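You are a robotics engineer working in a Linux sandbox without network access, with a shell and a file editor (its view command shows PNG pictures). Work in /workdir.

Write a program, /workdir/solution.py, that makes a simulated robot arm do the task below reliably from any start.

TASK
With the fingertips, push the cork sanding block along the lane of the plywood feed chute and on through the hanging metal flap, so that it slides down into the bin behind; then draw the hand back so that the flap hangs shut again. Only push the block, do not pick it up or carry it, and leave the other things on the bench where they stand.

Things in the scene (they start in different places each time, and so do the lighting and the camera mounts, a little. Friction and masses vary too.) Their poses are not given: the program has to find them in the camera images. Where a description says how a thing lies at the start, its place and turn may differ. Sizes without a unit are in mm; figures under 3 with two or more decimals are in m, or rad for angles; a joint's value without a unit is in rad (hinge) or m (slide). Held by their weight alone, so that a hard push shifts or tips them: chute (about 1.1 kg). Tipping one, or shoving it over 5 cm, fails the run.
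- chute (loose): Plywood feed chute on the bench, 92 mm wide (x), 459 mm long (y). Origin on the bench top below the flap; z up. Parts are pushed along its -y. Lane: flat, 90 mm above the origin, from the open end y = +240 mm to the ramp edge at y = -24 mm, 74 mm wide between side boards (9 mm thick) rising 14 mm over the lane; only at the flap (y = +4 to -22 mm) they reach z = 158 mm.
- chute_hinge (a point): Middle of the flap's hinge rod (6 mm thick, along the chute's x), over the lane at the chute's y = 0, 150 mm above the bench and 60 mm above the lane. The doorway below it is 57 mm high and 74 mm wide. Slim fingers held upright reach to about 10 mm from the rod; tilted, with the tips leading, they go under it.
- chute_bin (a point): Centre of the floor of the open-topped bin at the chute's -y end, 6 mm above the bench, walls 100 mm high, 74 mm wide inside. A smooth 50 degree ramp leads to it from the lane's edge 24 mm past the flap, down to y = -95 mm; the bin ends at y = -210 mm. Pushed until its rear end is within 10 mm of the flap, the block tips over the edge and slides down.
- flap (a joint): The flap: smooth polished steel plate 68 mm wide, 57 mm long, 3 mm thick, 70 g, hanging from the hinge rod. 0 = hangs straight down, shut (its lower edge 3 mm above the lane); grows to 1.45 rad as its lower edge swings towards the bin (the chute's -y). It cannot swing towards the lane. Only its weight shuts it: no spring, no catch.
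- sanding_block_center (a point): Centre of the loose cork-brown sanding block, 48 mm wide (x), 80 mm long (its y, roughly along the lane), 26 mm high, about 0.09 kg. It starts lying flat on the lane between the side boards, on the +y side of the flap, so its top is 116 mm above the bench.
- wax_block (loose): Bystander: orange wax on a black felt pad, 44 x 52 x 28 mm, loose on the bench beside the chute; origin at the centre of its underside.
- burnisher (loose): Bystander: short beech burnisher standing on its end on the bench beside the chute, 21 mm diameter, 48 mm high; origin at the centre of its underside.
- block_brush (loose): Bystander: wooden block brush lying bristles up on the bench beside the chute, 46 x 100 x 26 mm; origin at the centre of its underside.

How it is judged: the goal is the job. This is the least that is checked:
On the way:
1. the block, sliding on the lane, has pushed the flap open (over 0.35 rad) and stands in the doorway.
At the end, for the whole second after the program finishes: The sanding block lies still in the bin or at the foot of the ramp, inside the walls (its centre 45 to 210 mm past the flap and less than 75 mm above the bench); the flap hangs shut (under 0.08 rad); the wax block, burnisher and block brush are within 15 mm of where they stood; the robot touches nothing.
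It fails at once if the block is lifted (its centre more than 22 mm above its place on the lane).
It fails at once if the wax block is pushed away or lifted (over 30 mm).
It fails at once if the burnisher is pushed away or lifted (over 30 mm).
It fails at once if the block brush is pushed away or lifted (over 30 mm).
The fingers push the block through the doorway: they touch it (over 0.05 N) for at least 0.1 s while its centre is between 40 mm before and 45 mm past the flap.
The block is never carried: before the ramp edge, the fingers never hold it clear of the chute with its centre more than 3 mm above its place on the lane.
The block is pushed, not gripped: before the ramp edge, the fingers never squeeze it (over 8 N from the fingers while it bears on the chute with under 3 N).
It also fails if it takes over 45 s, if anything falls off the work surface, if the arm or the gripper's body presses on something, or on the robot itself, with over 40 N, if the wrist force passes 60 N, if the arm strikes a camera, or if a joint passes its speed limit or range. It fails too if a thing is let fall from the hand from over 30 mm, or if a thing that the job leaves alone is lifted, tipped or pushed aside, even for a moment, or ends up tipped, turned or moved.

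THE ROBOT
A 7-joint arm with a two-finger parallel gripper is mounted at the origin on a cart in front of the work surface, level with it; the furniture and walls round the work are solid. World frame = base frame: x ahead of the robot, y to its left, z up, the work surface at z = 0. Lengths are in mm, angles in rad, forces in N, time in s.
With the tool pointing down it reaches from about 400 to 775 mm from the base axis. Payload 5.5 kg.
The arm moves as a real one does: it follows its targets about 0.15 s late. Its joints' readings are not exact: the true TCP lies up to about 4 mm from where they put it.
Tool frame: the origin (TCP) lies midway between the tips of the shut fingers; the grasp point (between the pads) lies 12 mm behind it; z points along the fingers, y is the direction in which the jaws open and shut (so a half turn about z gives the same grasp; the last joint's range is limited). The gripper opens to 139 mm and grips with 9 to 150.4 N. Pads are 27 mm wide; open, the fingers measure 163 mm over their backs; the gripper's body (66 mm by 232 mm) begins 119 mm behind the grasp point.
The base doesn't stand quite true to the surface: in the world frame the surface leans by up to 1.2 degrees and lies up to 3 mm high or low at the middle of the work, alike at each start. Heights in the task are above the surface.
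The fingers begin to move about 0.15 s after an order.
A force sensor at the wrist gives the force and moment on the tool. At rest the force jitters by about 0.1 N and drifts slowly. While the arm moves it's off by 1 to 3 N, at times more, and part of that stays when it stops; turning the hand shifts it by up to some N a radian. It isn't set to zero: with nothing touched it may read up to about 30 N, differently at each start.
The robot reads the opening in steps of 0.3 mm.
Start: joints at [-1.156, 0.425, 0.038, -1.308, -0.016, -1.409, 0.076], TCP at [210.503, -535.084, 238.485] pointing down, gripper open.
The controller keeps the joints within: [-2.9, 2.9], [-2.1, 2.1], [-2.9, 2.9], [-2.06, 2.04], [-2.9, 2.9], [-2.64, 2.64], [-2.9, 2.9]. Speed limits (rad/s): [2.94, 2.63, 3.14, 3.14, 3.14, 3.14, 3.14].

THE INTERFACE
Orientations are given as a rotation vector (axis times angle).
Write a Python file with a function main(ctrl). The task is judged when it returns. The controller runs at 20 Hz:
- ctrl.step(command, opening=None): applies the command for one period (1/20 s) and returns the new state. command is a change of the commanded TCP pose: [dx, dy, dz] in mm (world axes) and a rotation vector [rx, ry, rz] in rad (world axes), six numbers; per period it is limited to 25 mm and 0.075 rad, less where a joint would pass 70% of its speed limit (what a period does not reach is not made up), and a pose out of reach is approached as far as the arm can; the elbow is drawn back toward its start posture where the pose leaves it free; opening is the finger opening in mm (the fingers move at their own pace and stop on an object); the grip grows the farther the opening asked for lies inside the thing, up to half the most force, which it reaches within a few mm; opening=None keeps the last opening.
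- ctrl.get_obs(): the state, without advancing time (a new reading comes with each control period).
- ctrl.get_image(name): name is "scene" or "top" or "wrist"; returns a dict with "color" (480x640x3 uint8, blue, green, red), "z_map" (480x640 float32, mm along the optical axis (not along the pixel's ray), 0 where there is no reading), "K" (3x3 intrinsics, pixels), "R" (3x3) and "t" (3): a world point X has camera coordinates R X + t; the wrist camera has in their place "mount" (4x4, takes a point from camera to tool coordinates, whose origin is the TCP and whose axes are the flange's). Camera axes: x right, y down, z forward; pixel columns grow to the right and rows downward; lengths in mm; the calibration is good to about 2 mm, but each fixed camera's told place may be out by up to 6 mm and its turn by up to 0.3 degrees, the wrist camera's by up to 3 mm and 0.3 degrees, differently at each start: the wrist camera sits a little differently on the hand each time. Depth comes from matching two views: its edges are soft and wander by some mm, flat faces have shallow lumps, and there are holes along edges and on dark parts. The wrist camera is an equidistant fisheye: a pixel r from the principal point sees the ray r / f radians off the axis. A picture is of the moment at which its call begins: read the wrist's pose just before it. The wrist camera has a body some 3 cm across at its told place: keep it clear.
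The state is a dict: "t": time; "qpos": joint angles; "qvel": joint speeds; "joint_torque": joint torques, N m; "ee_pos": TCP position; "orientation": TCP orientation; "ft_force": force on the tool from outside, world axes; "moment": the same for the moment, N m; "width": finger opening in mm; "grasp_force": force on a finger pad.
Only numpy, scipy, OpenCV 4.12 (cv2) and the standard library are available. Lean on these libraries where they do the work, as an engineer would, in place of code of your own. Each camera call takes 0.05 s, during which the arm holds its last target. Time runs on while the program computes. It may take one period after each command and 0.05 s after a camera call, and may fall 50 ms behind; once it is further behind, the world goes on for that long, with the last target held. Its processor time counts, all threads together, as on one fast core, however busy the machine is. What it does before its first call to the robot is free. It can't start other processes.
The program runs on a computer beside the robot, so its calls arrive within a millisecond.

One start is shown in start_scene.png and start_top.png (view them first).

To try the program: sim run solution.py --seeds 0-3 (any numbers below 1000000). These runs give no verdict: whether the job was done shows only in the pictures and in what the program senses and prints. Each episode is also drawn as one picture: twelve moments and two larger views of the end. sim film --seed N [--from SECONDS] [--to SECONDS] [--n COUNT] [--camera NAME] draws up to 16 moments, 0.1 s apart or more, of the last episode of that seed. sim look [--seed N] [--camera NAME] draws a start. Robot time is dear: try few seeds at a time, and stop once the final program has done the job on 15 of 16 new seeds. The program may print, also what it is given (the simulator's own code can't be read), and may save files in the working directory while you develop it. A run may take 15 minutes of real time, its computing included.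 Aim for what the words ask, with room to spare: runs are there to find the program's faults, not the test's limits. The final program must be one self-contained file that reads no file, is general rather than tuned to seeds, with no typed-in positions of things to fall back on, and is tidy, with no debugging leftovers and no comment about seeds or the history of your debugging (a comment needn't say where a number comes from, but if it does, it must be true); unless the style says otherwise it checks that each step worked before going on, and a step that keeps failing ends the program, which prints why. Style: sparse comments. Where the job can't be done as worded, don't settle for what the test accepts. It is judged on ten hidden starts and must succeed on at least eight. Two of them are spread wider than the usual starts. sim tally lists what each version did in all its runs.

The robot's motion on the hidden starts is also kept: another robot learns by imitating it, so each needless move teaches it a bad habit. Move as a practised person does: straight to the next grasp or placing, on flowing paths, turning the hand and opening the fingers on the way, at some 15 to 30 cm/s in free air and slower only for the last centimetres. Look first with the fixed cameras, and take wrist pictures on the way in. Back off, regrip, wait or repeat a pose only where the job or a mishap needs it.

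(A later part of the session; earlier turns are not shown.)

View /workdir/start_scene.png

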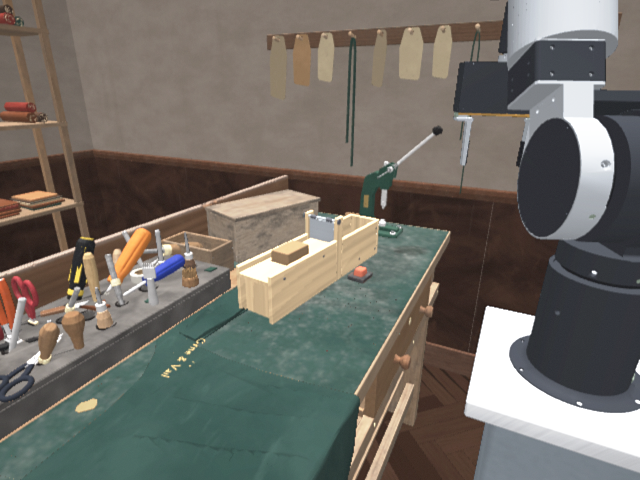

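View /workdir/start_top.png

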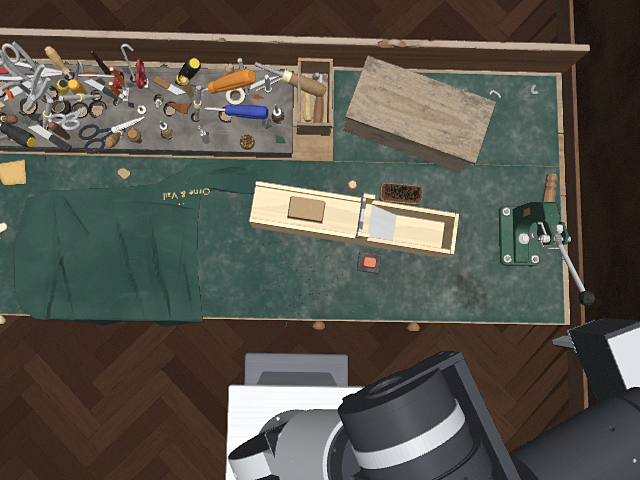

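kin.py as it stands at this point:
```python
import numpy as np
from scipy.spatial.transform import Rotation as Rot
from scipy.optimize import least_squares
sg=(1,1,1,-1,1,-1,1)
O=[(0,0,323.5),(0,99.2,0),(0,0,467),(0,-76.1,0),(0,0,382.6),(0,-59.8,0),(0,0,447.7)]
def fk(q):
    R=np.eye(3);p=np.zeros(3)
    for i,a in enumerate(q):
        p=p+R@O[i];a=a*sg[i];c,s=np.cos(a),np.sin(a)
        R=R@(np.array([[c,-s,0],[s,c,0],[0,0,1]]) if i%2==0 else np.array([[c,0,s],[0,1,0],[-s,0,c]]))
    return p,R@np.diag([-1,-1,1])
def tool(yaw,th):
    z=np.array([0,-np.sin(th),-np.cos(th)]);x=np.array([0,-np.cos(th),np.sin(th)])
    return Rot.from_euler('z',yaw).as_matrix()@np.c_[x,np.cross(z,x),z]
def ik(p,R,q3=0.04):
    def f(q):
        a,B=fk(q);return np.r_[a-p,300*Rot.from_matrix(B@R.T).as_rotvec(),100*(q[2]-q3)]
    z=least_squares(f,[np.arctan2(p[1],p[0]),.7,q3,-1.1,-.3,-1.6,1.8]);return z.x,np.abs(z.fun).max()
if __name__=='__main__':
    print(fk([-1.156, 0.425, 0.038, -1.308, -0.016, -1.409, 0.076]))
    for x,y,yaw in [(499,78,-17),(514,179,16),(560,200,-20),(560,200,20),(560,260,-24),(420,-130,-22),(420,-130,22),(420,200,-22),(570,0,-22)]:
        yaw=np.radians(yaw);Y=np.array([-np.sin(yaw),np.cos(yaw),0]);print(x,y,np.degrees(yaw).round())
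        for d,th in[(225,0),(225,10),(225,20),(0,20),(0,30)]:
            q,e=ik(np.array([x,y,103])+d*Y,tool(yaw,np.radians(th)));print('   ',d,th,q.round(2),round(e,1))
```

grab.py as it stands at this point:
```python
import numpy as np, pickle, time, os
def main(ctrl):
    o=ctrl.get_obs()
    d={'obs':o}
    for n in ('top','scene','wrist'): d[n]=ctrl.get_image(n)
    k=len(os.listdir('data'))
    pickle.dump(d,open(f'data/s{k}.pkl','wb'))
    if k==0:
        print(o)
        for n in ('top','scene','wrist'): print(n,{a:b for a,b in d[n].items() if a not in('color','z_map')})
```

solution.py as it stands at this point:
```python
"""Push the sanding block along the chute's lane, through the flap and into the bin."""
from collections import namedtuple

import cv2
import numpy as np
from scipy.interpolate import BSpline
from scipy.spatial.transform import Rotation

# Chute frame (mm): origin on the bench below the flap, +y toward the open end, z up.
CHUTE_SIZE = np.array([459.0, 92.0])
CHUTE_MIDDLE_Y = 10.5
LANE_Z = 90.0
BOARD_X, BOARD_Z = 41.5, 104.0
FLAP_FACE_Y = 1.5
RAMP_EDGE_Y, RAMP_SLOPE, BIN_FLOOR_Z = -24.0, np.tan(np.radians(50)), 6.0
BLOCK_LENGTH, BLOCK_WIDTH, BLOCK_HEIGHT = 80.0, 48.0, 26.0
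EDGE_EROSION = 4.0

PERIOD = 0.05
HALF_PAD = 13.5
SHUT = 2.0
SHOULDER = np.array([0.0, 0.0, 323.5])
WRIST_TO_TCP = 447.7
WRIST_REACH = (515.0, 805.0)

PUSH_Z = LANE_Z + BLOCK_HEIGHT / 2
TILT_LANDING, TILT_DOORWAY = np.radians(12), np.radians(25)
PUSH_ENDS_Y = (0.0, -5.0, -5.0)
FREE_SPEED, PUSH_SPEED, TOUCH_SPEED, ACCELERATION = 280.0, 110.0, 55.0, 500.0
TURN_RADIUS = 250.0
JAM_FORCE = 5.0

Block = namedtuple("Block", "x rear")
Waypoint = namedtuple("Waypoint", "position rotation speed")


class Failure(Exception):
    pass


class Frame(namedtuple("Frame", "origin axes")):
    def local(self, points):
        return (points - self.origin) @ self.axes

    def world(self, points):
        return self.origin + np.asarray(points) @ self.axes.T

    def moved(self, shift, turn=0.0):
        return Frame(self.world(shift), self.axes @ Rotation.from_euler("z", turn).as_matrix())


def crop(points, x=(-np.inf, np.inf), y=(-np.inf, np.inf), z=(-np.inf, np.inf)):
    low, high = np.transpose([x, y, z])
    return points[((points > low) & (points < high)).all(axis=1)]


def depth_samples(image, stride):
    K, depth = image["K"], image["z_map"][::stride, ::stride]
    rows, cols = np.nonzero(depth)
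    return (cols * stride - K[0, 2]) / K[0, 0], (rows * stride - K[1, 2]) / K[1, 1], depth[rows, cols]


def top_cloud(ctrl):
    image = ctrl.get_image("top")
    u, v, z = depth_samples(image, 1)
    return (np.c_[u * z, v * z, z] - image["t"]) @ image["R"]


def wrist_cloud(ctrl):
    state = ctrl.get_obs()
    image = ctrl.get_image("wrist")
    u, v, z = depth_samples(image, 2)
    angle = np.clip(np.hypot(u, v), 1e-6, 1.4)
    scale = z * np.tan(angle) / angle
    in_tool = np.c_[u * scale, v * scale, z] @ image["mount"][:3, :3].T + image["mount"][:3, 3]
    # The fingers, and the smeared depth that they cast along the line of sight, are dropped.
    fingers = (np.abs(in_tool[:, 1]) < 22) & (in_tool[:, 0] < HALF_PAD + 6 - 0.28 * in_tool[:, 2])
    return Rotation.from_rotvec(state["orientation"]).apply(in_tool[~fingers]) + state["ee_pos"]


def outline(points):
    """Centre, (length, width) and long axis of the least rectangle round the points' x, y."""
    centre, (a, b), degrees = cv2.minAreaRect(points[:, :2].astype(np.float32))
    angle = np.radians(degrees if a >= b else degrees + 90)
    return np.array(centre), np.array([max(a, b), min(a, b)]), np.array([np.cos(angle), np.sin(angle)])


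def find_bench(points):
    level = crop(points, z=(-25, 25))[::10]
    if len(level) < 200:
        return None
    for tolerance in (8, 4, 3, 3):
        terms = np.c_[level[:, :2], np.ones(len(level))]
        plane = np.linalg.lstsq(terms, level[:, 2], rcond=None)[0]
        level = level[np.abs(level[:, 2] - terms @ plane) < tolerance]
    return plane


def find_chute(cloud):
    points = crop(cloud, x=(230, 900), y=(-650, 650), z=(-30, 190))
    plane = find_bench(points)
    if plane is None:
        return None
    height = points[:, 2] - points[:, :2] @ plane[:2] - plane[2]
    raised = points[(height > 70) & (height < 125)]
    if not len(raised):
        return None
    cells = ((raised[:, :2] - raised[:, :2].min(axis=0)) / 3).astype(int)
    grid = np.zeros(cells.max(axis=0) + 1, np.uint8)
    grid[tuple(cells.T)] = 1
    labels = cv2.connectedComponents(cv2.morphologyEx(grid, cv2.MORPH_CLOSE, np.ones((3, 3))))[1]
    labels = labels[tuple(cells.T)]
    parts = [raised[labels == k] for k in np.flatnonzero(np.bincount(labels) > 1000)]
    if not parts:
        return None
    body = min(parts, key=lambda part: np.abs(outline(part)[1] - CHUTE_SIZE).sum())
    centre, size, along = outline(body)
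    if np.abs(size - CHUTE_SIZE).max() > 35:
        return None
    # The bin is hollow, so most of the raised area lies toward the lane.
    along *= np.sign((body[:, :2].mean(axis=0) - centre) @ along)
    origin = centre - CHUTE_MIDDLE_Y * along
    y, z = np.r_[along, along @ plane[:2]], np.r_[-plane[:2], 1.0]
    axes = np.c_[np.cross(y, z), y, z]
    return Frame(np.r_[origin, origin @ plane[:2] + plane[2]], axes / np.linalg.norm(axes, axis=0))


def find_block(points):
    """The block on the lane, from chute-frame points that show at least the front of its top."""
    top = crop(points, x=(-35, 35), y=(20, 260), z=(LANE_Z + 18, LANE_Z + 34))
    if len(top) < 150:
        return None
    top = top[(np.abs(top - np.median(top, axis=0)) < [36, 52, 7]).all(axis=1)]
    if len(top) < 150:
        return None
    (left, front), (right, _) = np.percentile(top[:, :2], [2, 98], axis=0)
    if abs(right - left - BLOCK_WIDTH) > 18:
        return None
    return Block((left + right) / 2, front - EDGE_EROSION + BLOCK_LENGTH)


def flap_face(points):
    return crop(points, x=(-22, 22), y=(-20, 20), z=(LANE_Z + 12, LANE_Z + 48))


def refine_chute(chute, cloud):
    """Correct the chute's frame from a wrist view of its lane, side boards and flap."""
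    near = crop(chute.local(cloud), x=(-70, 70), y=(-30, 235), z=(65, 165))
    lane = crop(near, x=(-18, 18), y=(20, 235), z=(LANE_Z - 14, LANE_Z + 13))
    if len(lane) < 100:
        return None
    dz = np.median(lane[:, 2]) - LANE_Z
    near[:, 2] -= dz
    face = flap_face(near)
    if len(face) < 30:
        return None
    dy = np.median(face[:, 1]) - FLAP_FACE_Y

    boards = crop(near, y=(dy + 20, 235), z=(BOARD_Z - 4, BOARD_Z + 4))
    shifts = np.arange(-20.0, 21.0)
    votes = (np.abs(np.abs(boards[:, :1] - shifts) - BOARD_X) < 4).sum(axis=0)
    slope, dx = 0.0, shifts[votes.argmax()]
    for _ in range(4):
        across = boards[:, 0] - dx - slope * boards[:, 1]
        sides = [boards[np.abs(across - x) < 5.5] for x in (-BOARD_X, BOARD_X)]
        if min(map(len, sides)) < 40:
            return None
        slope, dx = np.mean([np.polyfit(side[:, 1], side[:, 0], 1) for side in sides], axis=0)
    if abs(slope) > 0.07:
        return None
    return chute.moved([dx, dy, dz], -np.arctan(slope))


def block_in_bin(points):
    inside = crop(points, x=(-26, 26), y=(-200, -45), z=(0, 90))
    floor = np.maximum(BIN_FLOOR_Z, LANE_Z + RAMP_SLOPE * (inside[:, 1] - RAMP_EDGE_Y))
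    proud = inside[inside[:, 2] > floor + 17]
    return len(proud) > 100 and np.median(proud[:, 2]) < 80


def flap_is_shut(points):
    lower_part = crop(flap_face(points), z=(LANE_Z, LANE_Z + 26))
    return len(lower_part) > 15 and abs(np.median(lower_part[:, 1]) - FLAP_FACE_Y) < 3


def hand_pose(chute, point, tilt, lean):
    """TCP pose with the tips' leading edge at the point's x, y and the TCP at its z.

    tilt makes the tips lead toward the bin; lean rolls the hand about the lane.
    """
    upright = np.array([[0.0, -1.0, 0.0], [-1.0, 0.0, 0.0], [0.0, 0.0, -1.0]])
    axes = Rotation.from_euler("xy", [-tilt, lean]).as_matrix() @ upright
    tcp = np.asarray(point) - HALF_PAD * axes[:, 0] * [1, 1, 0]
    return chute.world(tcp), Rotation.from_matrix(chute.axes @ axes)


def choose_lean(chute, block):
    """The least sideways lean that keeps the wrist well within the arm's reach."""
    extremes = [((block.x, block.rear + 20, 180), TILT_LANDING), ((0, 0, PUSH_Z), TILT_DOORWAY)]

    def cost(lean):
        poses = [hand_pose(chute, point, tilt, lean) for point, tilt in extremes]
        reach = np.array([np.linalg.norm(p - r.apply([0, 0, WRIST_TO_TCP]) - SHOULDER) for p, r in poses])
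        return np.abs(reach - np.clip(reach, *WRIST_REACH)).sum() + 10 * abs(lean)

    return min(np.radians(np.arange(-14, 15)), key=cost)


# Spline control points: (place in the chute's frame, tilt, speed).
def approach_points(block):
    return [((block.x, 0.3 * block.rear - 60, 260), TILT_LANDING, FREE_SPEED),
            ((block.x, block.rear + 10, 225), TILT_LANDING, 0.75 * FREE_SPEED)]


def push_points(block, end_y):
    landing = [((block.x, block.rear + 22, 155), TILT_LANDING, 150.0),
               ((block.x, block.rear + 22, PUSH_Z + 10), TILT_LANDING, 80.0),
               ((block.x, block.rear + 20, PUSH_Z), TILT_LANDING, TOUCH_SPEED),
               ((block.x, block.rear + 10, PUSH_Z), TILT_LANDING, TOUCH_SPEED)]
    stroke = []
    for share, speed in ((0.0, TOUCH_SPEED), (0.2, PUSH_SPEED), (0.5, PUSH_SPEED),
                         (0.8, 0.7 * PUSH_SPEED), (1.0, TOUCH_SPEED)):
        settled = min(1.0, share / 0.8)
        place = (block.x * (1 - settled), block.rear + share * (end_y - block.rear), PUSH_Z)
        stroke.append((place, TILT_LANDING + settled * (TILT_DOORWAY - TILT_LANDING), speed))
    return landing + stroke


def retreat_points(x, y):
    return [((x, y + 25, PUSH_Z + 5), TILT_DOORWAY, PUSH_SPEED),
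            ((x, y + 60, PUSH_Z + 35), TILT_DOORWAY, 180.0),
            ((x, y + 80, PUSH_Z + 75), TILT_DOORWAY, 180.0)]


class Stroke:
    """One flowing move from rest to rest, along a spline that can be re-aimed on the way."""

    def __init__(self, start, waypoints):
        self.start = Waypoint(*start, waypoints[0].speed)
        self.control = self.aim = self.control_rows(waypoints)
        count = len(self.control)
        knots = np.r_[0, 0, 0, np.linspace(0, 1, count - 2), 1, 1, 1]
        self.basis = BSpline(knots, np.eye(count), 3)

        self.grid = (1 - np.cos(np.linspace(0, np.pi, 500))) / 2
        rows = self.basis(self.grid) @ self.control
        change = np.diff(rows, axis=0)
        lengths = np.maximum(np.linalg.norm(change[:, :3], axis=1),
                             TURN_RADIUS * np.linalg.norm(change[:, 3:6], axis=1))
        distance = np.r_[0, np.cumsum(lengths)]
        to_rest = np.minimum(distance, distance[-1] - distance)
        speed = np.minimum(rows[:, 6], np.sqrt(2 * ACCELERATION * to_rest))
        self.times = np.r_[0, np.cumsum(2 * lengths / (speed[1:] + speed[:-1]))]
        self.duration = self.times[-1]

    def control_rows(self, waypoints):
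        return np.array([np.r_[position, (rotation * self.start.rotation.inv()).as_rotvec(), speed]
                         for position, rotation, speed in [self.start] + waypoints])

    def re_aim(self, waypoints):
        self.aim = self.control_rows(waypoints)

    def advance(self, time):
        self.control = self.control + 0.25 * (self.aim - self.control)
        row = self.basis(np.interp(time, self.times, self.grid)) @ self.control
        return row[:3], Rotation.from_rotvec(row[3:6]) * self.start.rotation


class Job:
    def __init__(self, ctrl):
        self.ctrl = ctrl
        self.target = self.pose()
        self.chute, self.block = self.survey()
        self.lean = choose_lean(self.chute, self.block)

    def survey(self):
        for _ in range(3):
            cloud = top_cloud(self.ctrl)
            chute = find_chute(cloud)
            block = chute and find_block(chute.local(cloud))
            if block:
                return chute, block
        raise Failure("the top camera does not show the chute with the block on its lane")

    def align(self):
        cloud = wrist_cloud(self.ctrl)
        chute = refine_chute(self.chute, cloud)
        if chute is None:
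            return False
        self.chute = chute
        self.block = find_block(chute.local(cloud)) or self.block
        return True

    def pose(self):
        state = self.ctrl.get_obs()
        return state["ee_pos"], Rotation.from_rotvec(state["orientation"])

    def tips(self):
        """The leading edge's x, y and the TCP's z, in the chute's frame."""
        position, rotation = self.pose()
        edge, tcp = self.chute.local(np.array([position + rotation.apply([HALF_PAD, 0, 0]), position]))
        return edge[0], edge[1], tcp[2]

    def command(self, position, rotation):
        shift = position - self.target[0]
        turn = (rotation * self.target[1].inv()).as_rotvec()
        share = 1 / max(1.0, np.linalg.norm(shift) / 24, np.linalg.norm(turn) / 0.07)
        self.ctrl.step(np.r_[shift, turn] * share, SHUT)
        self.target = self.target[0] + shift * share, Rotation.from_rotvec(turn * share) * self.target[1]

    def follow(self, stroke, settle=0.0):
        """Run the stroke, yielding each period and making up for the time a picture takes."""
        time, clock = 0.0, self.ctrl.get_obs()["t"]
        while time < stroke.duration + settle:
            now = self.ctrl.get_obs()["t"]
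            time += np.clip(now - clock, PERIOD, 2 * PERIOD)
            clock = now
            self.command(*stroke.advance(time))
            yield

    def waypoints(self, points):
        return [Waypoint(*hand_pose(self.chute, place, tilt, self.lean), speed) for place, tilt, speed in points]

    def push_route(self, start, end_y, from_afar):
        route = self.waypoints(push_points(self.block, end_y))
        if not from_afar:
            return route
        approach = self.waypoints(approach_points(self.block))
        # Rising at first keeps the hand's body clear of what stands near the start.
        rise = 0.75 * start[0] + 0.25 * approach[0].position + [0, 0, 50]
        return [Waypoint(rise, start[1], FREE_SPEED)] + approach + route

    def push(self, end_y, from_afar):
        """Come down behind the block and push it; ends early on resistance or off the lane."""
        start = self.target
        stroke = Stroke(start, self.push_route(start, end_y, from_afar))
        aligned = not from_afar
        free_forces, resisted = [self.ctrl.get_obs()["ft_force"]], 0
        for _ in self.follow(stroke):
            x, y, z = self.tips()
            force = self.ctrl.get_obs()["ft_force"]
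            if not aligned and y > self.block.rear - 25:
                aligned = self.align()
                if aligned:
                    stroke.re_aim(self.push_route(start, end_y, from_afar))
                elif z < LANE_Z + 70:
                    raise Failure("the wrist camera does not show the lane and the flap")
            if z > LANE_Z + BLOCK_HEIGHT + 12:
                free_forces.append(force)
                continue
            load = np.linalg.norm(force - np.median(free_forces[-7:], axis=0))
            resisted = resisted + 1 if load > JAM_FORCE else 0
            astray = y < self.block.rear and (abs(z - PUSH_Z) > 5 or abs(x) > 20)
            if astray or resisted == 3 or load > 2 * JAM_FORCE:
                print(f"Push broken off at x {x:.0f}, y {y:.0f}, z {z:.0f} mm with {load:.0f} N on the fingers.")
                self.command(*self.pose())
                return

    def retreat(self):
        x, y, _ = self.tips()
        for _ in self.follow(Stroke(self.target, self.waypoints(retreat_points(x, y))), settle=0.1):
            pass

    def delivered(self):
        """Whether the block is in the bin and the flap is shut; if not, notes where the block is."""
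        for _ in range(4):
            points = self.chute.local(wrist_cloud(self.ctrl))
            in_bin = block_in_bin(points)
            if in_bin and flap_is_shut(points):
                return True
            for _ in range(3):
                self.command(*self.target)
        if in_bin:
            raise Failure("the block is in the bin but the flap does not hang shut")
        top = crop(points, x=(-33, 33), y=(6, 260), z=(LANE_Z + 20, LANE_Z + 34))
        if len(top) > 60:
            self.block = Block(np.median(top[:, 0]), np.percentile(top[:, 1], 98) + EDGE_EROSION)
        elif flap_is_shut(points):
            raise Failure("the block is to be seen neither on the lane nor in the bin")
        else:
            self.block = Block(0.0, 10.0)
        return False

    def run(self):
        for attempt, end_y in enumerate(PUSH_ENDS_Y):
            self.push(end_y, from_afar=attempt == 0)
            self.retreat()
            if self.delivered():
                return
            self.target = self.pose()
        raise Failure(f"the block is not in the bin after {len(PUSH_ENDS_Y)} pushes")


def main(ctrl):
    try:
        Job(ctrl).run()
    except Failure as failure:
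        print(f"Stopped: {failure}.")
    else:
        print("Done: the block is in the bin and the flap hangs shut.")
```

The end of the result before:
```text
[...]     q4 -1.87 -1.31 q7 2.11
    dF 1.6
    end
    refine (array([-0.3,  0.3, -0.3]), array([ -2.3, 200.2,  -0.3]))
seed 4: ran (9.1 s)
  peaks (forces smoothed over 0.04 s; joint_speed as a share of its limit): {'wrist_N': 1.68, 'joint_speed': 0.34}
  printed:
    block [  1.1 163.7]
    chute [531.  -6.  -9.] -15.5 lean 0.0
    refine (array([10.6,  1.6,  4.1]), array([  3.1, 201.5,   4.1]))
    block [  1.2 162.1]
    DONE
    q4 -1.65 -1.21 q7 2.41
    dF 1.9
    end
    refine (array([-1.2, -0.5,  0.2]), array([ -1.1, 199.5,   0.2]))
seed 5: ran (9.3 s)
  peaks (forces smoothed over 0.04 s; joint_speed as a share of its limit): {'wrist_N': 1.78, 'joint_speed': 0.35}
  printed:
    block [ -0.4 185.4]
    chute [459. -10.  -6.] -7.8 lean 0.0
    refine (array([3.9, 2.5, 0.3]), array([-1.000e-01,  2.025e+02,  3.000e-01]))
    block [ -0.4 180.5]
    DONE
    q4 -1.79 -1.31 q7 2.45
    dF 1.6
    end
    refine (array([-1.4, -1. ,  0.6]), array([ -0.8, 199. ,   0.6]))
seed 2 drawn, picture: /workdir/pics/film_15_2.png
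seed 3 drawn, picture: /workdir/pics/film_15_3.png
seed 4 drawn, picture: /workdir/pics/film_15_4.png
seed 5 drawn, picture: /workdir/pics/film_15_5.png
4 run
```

```bash
cd /workdir; python3 - <<'E'
s=open('solution.py').read()
s=s.replace("x=(-22, 22), y=(-20, 20)","x=(-22, 22), y=(-26, 26)").replace("x=(-70, 70), y=(-30, 235)","x=(-80, 80), y=(-30, 235)").replace("np.arange(-20.0, 21.0)","np.arange(-30.0, 31.0)").replace("abs(slope) > 0.07","abs(slope) > 0.1")
open('solution.py','w').write(s)
E
cat > st.py <<'E'
import pickle,glob,numpy as np,solution as S
class C:
    def __init__(s,**k):s.k=k
    def get_image(s,n):return s.k[n]
    def get_obs(s):return s.k['obs']
g=np.random.default_rng(0)
for fn in glob.glob('data/r_*'):
    d=pickle.load(open(fn,'rb'));f=S.Frame(*d['chute']);n,s,im=d['ims'][1];c=S.wrist_cloud(C(obs=s,wrist=im));E=[];bad=0
    for i in range(100):
        p=f.moved(g.uniform(-1,1,3)*[18,18,10],g.uniform(-.06,.06));r=S.refine_chute(p,c)
        if r is None:bad+=1;continue
        E.append(np.r_[f.local(r.origin),f.local(r.world([0,200,0]))[0]])
    q=f.local(c);e=f.local(S.wrist_cloud(C(obs=d['ims'][-1][1],wrist=d['ims'][-1][2])))
    print(bad,np.abs(E).max(0).round(1),len(S.flap_face(q)),'empty bin:',S.block_in_bin(q),len(S.crop(S.flap_face(e),z=(90,116))))
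E
python3 st.py
```

View /workdir/pics/film_15_3.png

```text
0 [0.9 1.3 0.7 0.8] 143 empty bin: False 70
0 [1.  1.2 0.2 1. ] 152 empty bin: False 68
0 [0.9 1.3 0.6 0.8] 157 empty bin: False 55
0 [1.1 1.  0.5 1.1] 160 empty bin: False 67
```

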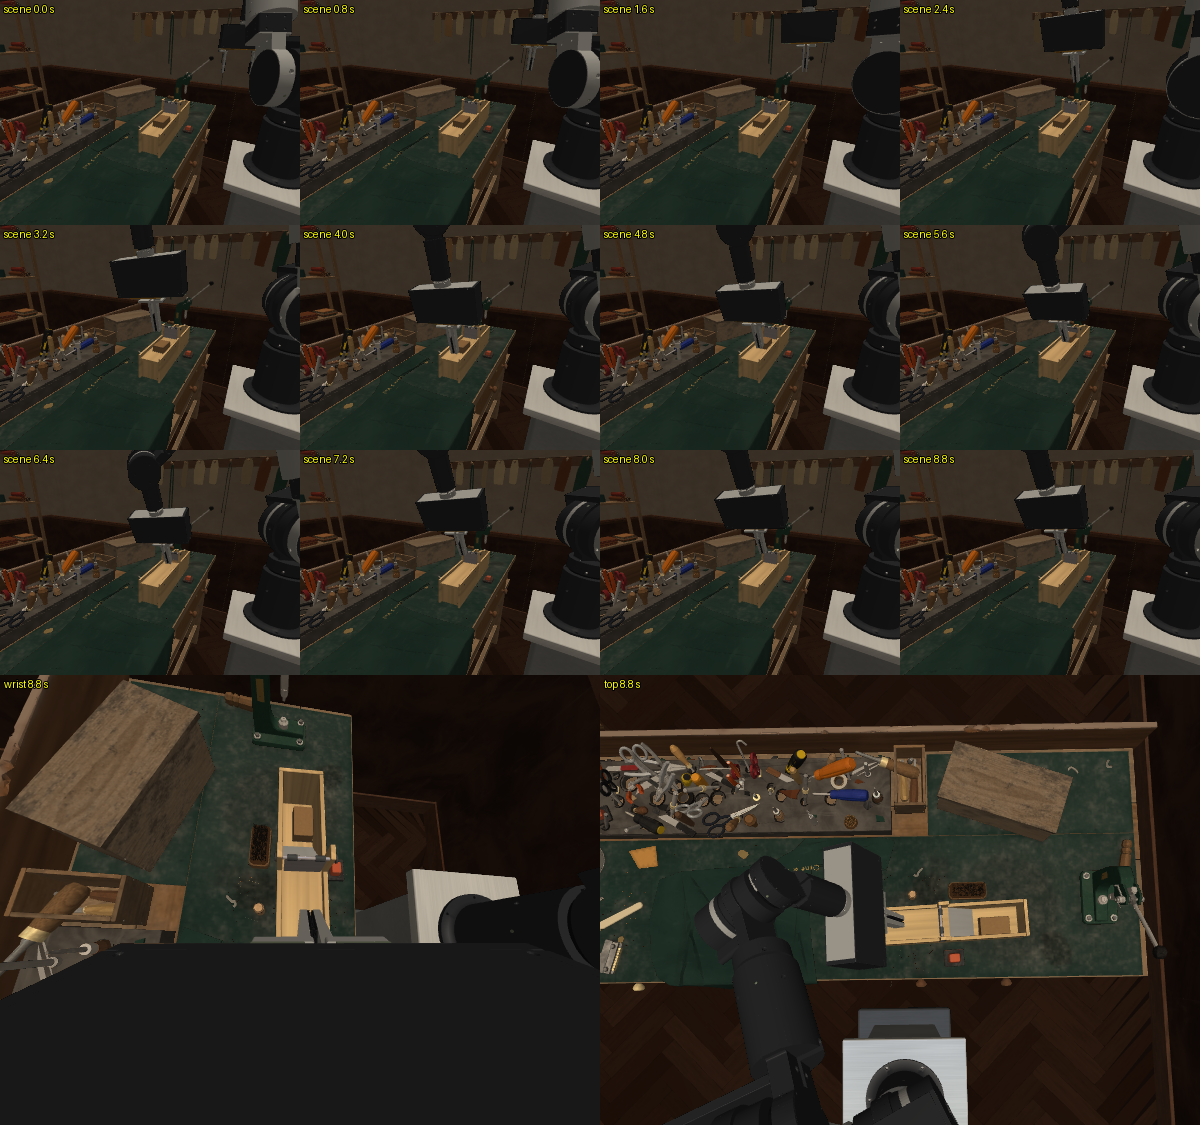

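```bash
cd /workdir; (cat solution.py wrap.txt; echo "PUSH_ENDS_Y=(110.,24.,-5.)") > t1.py; sim run t1.py --seeds 6
(cat solution.py wrap.txt; cat <<'E'
_pp=push_points;n=[0]
def push_points(b,e):
    return _pp(Block(b.x,b.rear-45),e) if e==0 else _pp(b,e)
E
) > t2.py; sim run t2.py --seeds 7
mk(){ (cat solution.py; cat <<E
def main(ctrl):
    Job.survey=lambda s:(Frame(np.array([$1,$2,0.]),Rotation.from_euler('z',$3,degrees=True).as_matrix()),Block(0,$4))
    Job.align=lambda s:bool(s.ctrl.get_image('wrist'))
    j=Job(ctrl);L=[];c=j.command
    def cmd(*a): c(*a);L.append(np.r_[j.tips(),ctrl.get_obs()['qpos']])
    j.command=cmd;j.push(0,True);j.retreat();L=np.array(L)
    print(np.degrees(j.lean),L[:,3:].min(0).round(2),L[:,3:].max(0).round(2));print(L[L[:,2]<115][::8,:3].round(1).tolist())
E
) > t3.py; }
mk 565 240 -20 215; sim run t3.py --seeds 3; mk 420 -150 14 160; sim run t3.py --seeds 1
```

```text
seed 6: ran (16.6 s)
  peaks (forces smoothed over 0.04 s; joint_speed as a share of its limit): {'wrist_N': 1.97, 'joint_speed': 0.34}
  printed:
    block [  7.  186.3]
    chute [439. -38.   1.] -3.6 lean 0.0
    refine (array([ 5.1,  8.5, -3.4]), array([  4.2, 208.5,  -3.4]))
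    block [  5.5 178. ]
    DONE
    q4 -1.84 -1.31 q7 2.44
    dF 2.0
    end
    refine (array([-1.4, -0.2, -0.3]), array([ -1.8, 199.8,  -0.3]))
seed 6 drawn, picture: /workdir/pics/film_16_6.png
1 run
seed 7: ran (12.4 s)
  peaks (forces smoothed over 0.04 s; joint_speed as a share of its limit): {'wrist_N': 5.84, 'joint_speed': 0.33}
  printed:
    block [ -7.7 201.9]
    chute [548. -68.  -8.] -9.4 lean 0.0
    refine (array([4.4, 7. , 2.2]), array([  1.6, 206.9,   2.2]))
    block [ -2.3 196.2]
    Push broken off at x -3, y 173, z 128 mm with 0 N on the fingers.
    DONE
    q4 -1.62 -0.97 q7 2.4
    dF 11.4
    end
    refine (array([-0.4, -0.2,  0.1]), array([-3.400e+00,  1.997e+02,  1.000e-01]))
seed 7 drawn, picture: /workdir/pics/film_17_7.png
1 run
seed 3: ran (7.95 s)
  peaks (forces smoothed over 0.04 s; joint_speed as a share of its limit): {'wrist_N': 6.85, 'joint_speed': 0.69}
  printed:
    Push broken off at x -1, y 208, z 124 mm with 1 N on the fingers.
    -14.0 [-1.16 -0.07  0.02 -1.84 -1.84 -2.12  0.08] [ 0.72  1.23  1.57 -0.34 -0.   -1.27  2.87]
    []
seed 3 drawn, picture: /workdir/pics/film_18_3.png
1 run
seed 1: ran (8.25 s)
  peaks (forces smoothed over 0.04 s; joint_speed as a share of its limit): {'wrist_N': 2.09, 'joint_speed': 0.31}
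  printed:
    14.0 [-1.16  0.1  -0.13 -1.95 -0.47 -1.48  0.08] [ 0.48  0.44  0.28 -1.31 -0.02 -1.03  1.86]
    [[-0.2, 180.8, 111.4], [-0.5, 161.0, 103.8], [0.6, 131.5, 103.5], [-0.0, 90.0, 103.3], [-0.1, 51.1, 103.3], [-0.1, 20.4, 103.2], [-0.8, 0.1, 103.5]]
seed 1 drawn, picture: /workdir/pics/film_19_1.png
1 run
```

```bash
cd /workdir; cat > k4.py <<'E'
from kin import *
import solution as S
for x,y,yaw,rear in[(565,240,-20,215),(540,180,-18,205),(470,220,-22,205),(499,80,-17,200)]:
  f=S.Frame(np.array([x,y,0.]),Rot.from_euler('z',yaw,degrees=True).as_matrix());print(x,y,yaw)
  for pt,t in[((0,rear+20,180),12),((0,rear+20,180),0),((0,40,103),25),((0,80,178),25),((0,80,178),17)]:
    o=[]
    for lean in(0,-5,-10,-14):
        p,r=S.hand_pose(f,pt,np.radians(t),np.radians(lean));q,e=ik(p,r.as_matrix(),.35)
        o.append((round(np.linalg.norm(p-r.apply([0,0,447.7])-S.SHOULDER)),float(q[3].round(2)),float(q[6].round(2))))
    print('  ',pt,t,o)
E
python3 k4.py
```

```text
565 240 -20
   (0, 235, 180) 12 [(930, -0.15, 2.64), (912, -0.16, 2.66), (894, -0.16, 2.69), (880, -0.17, 2.72)]
   (0, 235, 180) 0 [(860, -0.12, 2.61), (839, -0.48, 2.7), (819, -0.7, 2.79), (804, -0.83, 2.86)]
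   (0, 40, 103) 25 [(820, -0.71, 2.69), (801, -0.86, 2.78), (782, -0.98, 2.88), (768, -1.07, 2.96)]
   (0, 80, 178) 25 [(871, -0.16, 2.53), (854, -0.16, 2.57), (836, -0.57, 2.75), (822, -0.71, 2.84)]
   (0, 80, 178) 17 [(833, -0.57, 2.64), (813, -0.76, 2.72), (794, -0.9, 2.81), (778, -1.0, 2.88)]
540 180 -18
   (0, 225, 180) 12 [(863, -0.14, 2.56), (843, -0.45, 2.67), (823, -0.68, 2.77), (807, -0.82, 2.85)]
   (0, 225, 180) 0 [(797, -0.84, 2.64), (774, -0.99, 2.7), (752, -1.12, 2.78), (734, -1.21, 2.85)]
   (0, 40, 103) 25 [(761, -1.08, 2.7), (741, -1.19, 2.79), (720, -1.29, 2.89), (704, -1.37, 2.97)]
   (0, 80, 178) 25 [(813, -0.76, 2.64), (794, -0.9, 2.72), (774, -1.03, 2.81), (759, -1.11, 2.89)]
   (0, 80, 178) 17 [(778, -0.98, 2.64), (756, -1.1, 2.72), (735, -1.22, 2.8), (717, -1.3, 2.88)]
470 220 -22
   (0, 225, 180) 12 [(847, -0.36, 2.76), (831, -0.59, 2.85), (816, -0.74, 2.93), (804, -0.83, 2.99)]
   (0, 225, 180) 0 [(775, -0.97, 2.8), (757, -1.08, 2.87), (740, -1.18, 2.95), (726, -1.25, 3.02)]
   (0, 40, 103) 25 [(739, -1.18, 2.86), (722, -1.27, 2.95), (706, -1.34, 3.04), (694, -1.4, 3.12)]
   (0, 80, 178) 25 [(794, -0.88, 2.81), (778, -0.98, 2.89), (763, -1.08, 2.97), (752, -1.14, 3.04)]
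   (0, 80, 178) 17 [(755, -1.1, 2.8), (737, -1.19, 2.88), (720, -1.27, 2.97), (707, -1.34, 3.04)]
499 80 -17
   (0, 220, 180) 12 [(771, -1.01, 2.64), (748, -1.14, 2.71), (726, -1.25, 2.8), (708, -1.34, 2.87)]
   (0, 220, 180) 0 [(712, -1.27, 2.55), (687, -1.39, 2.62), (662, -1.5, 2.7), (642, -1.58, 2.79)]
   (0, 40, 103) 25 [(675, -1.47, 2.67), (651, -1.56, 2.77), (628, -1.65, 2.88), (610, -1.72, 2.97)]
   (0, 80, 178) 25 [(726, -1.25, 2.63), (704, -1.35, 2.72), (683, -1.44, 2.81), (666, -1.52, 2.89)]
   (0, 80, 178) 17 [(696, -1.36, 2.58), (672, -1.47, 2.66), (648, -1.57, 2.75), (629, -1.64, 2.83)]
```

```bash
cd /workdir; python3 - <<'E'
s=open('solution.py').read()
a=s.index('def choose_lean');b=s.index('class Stroke')
s=s[:a]+'''def choose_posture(chute, block):
    """The posture nearest the usual one that keeps the wrist well within the arm's reach."""
    def cost(posture):
        extremes = [((block.x, block.rear + 20, 180), posture.landing_tilt), ((0, 0, PUSH_Z), DOORWAY_TILT)]
        poses = [hand_pose(chute, place, tilt, posture.lean) for place, tilt in extremes]
        reach = np.array([np.linalg.norm(p - r.apply([0, 0, WRIST_TO_TCP]) - SHOULDER) for p, r in poses])
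        unusual = abs(posture.lean) + LANDING_TILTS[0] - posture.landing_tilt
        return np.abs(reach - np.clip(reach, *WRIST_REACH)).sum() + 10 * unusual

    return min((Posture(tilt, lean) for tilt in LANDING_TILTS for lean in LEANS), key=cost)


# Spline control points: (place in the chute's frame, tilt, speed).
def approach_points(block, tilt):
    return [((block.x, 0.3 * block.rear - 60, 260), tilt, FREE_SPEED),
            ((block.x, block.rear + 10, 225), tilt, 0.75 * FREE_SPEED)]


def push_points(block, tilt, end_y):
    points = [((block.x, block.rear + 22, 155), tilt, 150.0),
              ((block.x, block.rear + 22, PUSH_Z + 10), tilt, 80.0),
              ((block.x, block.rear + 20, PUSH_Z), tilt, TOUCH_SPEED),
              ((block.x, block.rear + 10, PUSH_Z), tilt, TOUCH_SPEED)]
    # On the way the block is steered to the middle of the lane and the tips tilt to go under the rod.
    for share, speed in ((0.0, TOUCH_SPEED), (0.2, PUSH_SPEED), (0.5, PUSH_SPEED),
                         (0.8, 0.7 * PUSH_SPEED), (1.0, TOUCH_SPEED)):
        blend = min(1.0, share / 0.8)
        place = (block.x * (1 - blend), block.rear + share * (end_y - block.rear), PUSH_Z)
        points.append((place, tilt + blend * (DOORWAY_TILT - tilt), speed))
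    return points


def retreat_points(x, y, tilt):
    return [((x, y + 25, PUSH_Z + 5), tilt, PUSH_SPEED),
            ((x, y + 60, PUSH_Z + 35), 0.9 * tilt, 180.0),
            ((x, y + 80, PUSH_Z + 75), 0.8 * tilt, 180.0)]


'''+s[b:]
s=s.replace("TILT_LANDING, TILT_DOORWAY = np.radians(12), np.radians(25)","DOORWAY_TILT = np.radians(25)\nLANDING_TILTS = np.radians([12, 9, 6, 3, 0])\nLEANS = np.radians(np.arange(-4, 15, 2))  # more lean toward the base would use up the last joint's range")
s=s.replace("(515.0, 805.0)","(505.0, 790.0)")
s=s.replace('Waypoint = namedtuple','Posture = namedtuple("Posture", "landing_tilt lean")\nWaypoint = namedtuple')
s=s.replace("self.lean = choose_lean(","self.posture = choose_posture(")
s=s.replace("        return [Waypoint(*hand_pose(self.chute, place, tilt, self.lean), speed) for place, tilt, speed in points]","        return [Waypoint(*hand_pose(self.chute, place, tilt, self.posture.lean), speed)\n                for place, tilt, speed in points]")
s=s.replace("push_points(self.block, end_y)","push_points(self.block, self.posture.landing_tilt, end_y)").replace("approach_points(self.block)","approach_points(self.block, self.posture.landing_tilt)")
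s=s.replace("y > self.block.rear - 25:","y > min(self.block.rear - 25, LOOK_Y):").replace("PUSH_ENDS_Y = (0","LOOK_Y = 160.0\nPUSH_ENDS_Y = (0")
s=s.replace('''        for _ in self.follow(Stroke(self.target, self.waypoints(retreat_points(x, y))), settle=0.1):
''','''        fingers = self.target[1].apply([0, 0, 1]) @ self.chute.axes
        route = self.waypoints(retreat_points(x, y, np.arcsin(-fingers[1])))
        for _ in self.follow(Stroke(self.target, route), settle=0.1):
''')
open('solution.py','w').write(s)
w=open('wrap.txt').read().replace("np.degrees(j.lean)","np.degrees(j.posture)");open('wrap.txt','w').write(w)
E
mk(){ (cat solution.py; cat <<E
def main(ctrl):
    Job.survey=lambda s:(Frame(np.array([$1,$2,0.]),Rotation.from_euler('z',$3,degrees=True).as_matrix()),Block(0,$4))
    Job.align=lambda s:bool(s.ctrl.get_image('wrist'))
    j=Job(ctrl);L=[];c=j.command
    def cmd(*a): c(*a);L.append(np.r_[j.tips(),ctrl.get_obs()['qpos']])
    j.command=cmd;j.push(0,True);j.retreat();L=np.array(L)
    print(np.degrees(j.posture),L[:,3:].min(0).round(2),L[:,3:].max(0).round(2));print(L[L[:,2]<115][::8,:3].round(1).tolist())
E
) > t3.py; }
mk 565 240 -20 215; sim run t3.py --seeds 3; mk 470 220 -22 205; sim run t3.py --seeds 3
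(cat solution.py wrap.txt; echo "LANDING_TILTS=np.radians([0.]);LEANS=np.radians([-4.])") > t1.py; sim run t1.py --seeds 0
(cat solution.py wrap.txt; echo "LEANS=np.radians([14.])") > t1.py; sim run t1.py --seeds 3
```

```text
seed 3: ran (10.7 s)
  peaks (forces smoothed over 0.04 s; joint_speed as a share of its limit): {'wrist_N': 2.92, 'joint_speed': 0.3}
  printed:
    [ 0. -4.] [-1.16  0.01  0.02 -1.73 -0.44 -1.91  0.08] [ 0.65  1.01  0.48 -0.51  0.   -1.35  2.75]
    [[0.3, 236.1, 115.0], [0.3, 218.6, 105.5], [-0.3, 190.8, 103.5], [-0.2, 152.3, 103.1], [-0.0, 110.0, 103.2], [0.1, 71.8, 103.2], [-0.1, 38.2, 103.2], [-0.4, 12.2, 103.5], [1.3, 3.3, 106.0]]
seed 3 drawn, picture: /workdir/pics/film_20_3.png
1 run
seed 3: ran (10.35 s)
  peaks (forces smoothed over 0.04 s; joint_speed as a share of its limit): {'wrist_N': 1.92, 'joint_speed': 0.34}
  printed:
    [ 3. -2.] [-1.16 -0.08  0.01 -1.82 -0.32 -1.71  0.08] [ 0.69  0.8   0.46 -0.96 -0.   -1.35  2.85]
    [[0.2, 226.0, 114.8], [0.5, 209.0, 104.1], [-0.1, 182.6, 104.3], [-0.2, 143.2, 103.1], [0.1, 101.4, 103.3], [-0.1, 63.3, 103.0], [0.2, 30.9, 103.5], [0.0, 5.8, 103.5], [0.7, 10.9, 107.9]]
seed 3 drawn, picture: /workdir/pics/film_21_3.png
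1 run
seed 0: ran (9.95 s)
  peaks (forces smoothed over 0.04 s; joint_speed as a share of its limit): {'wrist_N': 1.85, 'joint_speed': 0.31}
  printed:
    block [  1.1 201.7]
    chute [497.  76.   7.] -16.7 lean [ 0. -4.]
    refine (array([ 0.1,  5.9, -4. ]), array([ -3.5, 205.9,  -4. ]))
    block [  3. 197.]
    DONE
    q4 -1.71 -1.31 q7 2.55
    dF 1.7
    end
    refine (array([-1.5,  0.6, -1.6]), array([ -2.8, 200.6,  -1.6]))
seed 0 drawn, picture: /workdir/pics/film_22_0.png
1 run
seed 3: ran (8.7 s)
  peaks (forces smoothed over 0.04 s; joint_speed as a share of its limit): {'wrist_N': 1.99, 'joint_speed': 0.33}
  printed:
    block [ -5.5 166.9]
    chute [ 443. -100.   -2.] 3.6 lean [12. 14.]
    refine (array([ 5.4, 10. , -1.1]), array([  4.3, 210. ,  -1.1]))
    block [ -4.8 167. ]
    DONE
    q4 -1.72 -1.31 q7 2.02
    dF 2.1
    end
    refine (array([-1.1,  0.3, -0. ]), array([  0.5, 200.3,  -0. ]))
seed 3 drawn, picture: /workdir/pics/film_23_3.png
1 run
```

```bash
cd /workdir; cp solution.py old.py; python3 - <<'E'
s=open('solution.py').read()
a=s.index('def find_chute');b=s.index('def find_block')
s=s[:a]+'''def match_footprint(raised, cell=6.0, half=44):
    """Rough centre and lane direction of the chute among the raised points, and the fit's score."""
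    corner = raised[:, :2].min(axis=0) - half * cell
    cells = np.round((raised[:, :2] - corner) / cell).astype(int)
    grid = np.zeros(cells.max(axis=0) + half + 1, np.float32)
    grid[tuple(cells.T)] = 1
    offsets = cell * np.moveaxis(np.mgrid[-half:half + 1, -half:half + 1], 0, -1)
    fits = []
    for angle in np.radians(np.arange(0, 360, 4)):
        along = np.array([np.cos(angle), np.sin(angle)])
        x, y = np.abs(offsets @ [along[1], -along[0]]), offsets @ along
        beyond = np.maximum(x - CHUTE_SIZE[1] / 2, np.abs(y) - CHUTE_SIZE[0] / 2)
        hollow = (beyond < -14) & (y + CHUTE_MIDDLE_Y < -50)
        solid = (beyond < 0) & ~hollow
        template = solid.astype(np.float32) - (hollow | (beyond > 6) & (beyond < 30))
        _, score, _, (col, row) = cv2.minMaxLoc(cv2.matchTemplate(grid, template, cv2.TM_CCORR))
        fits.append((corner + cell * (np.array([row, col]) + half), along, score / solid.sum()))
    return max(fits, key=lambda fit: fit[2])


def find_chute(cloud):
    points = crop(cloud, x=(230, 900), y=(-650, 650), z=(-30, 190))
    plane = find_bench(points)
    if plane is None:
        return None
    height = points[:, 2] - points[:, :2] @ plane[:2] - plane[2]
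    raised = points[(height > 70) & (height < 170)]
    if not len(raised):
        return None
    centre, heading, score = match_footprint(raised)
    if score < 0.6:
        return None
    offsets = (raised[:, :2] - centre) @ np.c_[heading, [heading[1], -heading[0]]]
    centre, size, along = outline(raised[(np.abs(offsets) < CHUTE_SIZE / 2 + 14).all(axis=1)])
    if np.abs(size - CHUTE_SIZE).max() > 35:
        return None
    along *= np.sign(along @ heading)
    origin = centre - CHUTE_MIDDLE_Y * along
    y, z = np.r_[along, along @ plane[:2]], np.r_[-plane[:2], 1.0]
    axes = np.c_[np.cross(y, z), y, z]
    return Frame(np.r_[origin, origin @ plane[:2] + plane[2]], axes / np.linalg.norm(axes, axis=0))


'''+s[b:]
s=s.replace("outline(raised[(np.abs(offsets) < CHUTE_SIZE / 2 + 14).all(axis=1)])","outline(body)").replace("    centre, size, along = outline(body)","    body = raised[(np.abs(offsets) < CHUTE_SIZE / 2 + 14).all(axis=1) & (raised[:, 2] < 125)]\n    centre, size, along = outline(body)")
open('solution.py','w').write(s)
E
cat > st2.py <<'E'
import pickle,time,cv2,numpy as np,solution as S,old
cv2.setNumThreads(1)
class C:
    def __init__(s,**k):s.k=k
    def get_image(s,n):return s.k[n]
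g=np.random.default_rng(0)
m=S.match_footprint
def mm(r):
    o=m(r);print(round(o[2],2),end=' ');return o
S.match_footprint=mm
def rep(a,b): return b and (a.local(b.origin).round(1),a.local(b.world([0,200,0]))[0].round(1))
for k in range(8):
    c=S.top_cloud(C(**pickle.load(open(f'data/s{k}.pkl','rb'))));a=old.find_chute(c);t=time.process_time();b=S.find_chute(c);t=time.process_time()-t
    c2=np.vstack([c,a.world(g.uniform([50,-280,80],[150,-170,120],(4000,3))),a.world(g.uniform([50,200,80],[100,260,120],(1000,3)))])
    print(rep(a,b),round(t,2),rep(a,S.find_chute(c2)),old.find_chute(c2) is not None)
E
python3 st2.py
```

```text
0.87 0.77 (array([0., 0., 0.]), np.float64(0.0)) 0.38 (array([2.3, 3.9, 0. ]), np.float64(7.9)) False
0.9 0.81 (array([-1.4, -0. , -0. ]), np.float64(-1.4)) 0.49 (array([-1.9,  7.4, -0. ]), np.float64(6.8)) False
0.93 0.82 (array([0., 0., 0.]), np.float64(0.0)) 0.41 (array([ 2.9, -1.7, -0. ]), np.float64(7.3)) False
0.93 0.83 (array([0., 0., 0.]), np.float64(-0.0)) 0.37 (array([ 1.4, -1.5,  0. ]), np.float64(1.2)) False
0.88 0.78 (array([0., 0., 0.]), np.float64(-0.0)) 0.47 (array([ 3.6, -6.9,  0. ]), np.float64(-2.6)) False
0.87 0.78 (array([0., 0., 0.]), np.float64(0.0)) 0.43 (array([ 4. ,  7.9, -0. ]), np.float64(12.5)) False
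0.93 0.82 (array([0., 0., 0.]), np.float64(0.0)) 0.39 (array([ 3.3, -1.7,  0. ]), np.float64(5.3)) False
0.89 0.78 (array([0., 0., 0.]), np.float64(0.0)) 0.38 (array([5.2, 2.4, 0. ]), np.float64(0.0)) False
```

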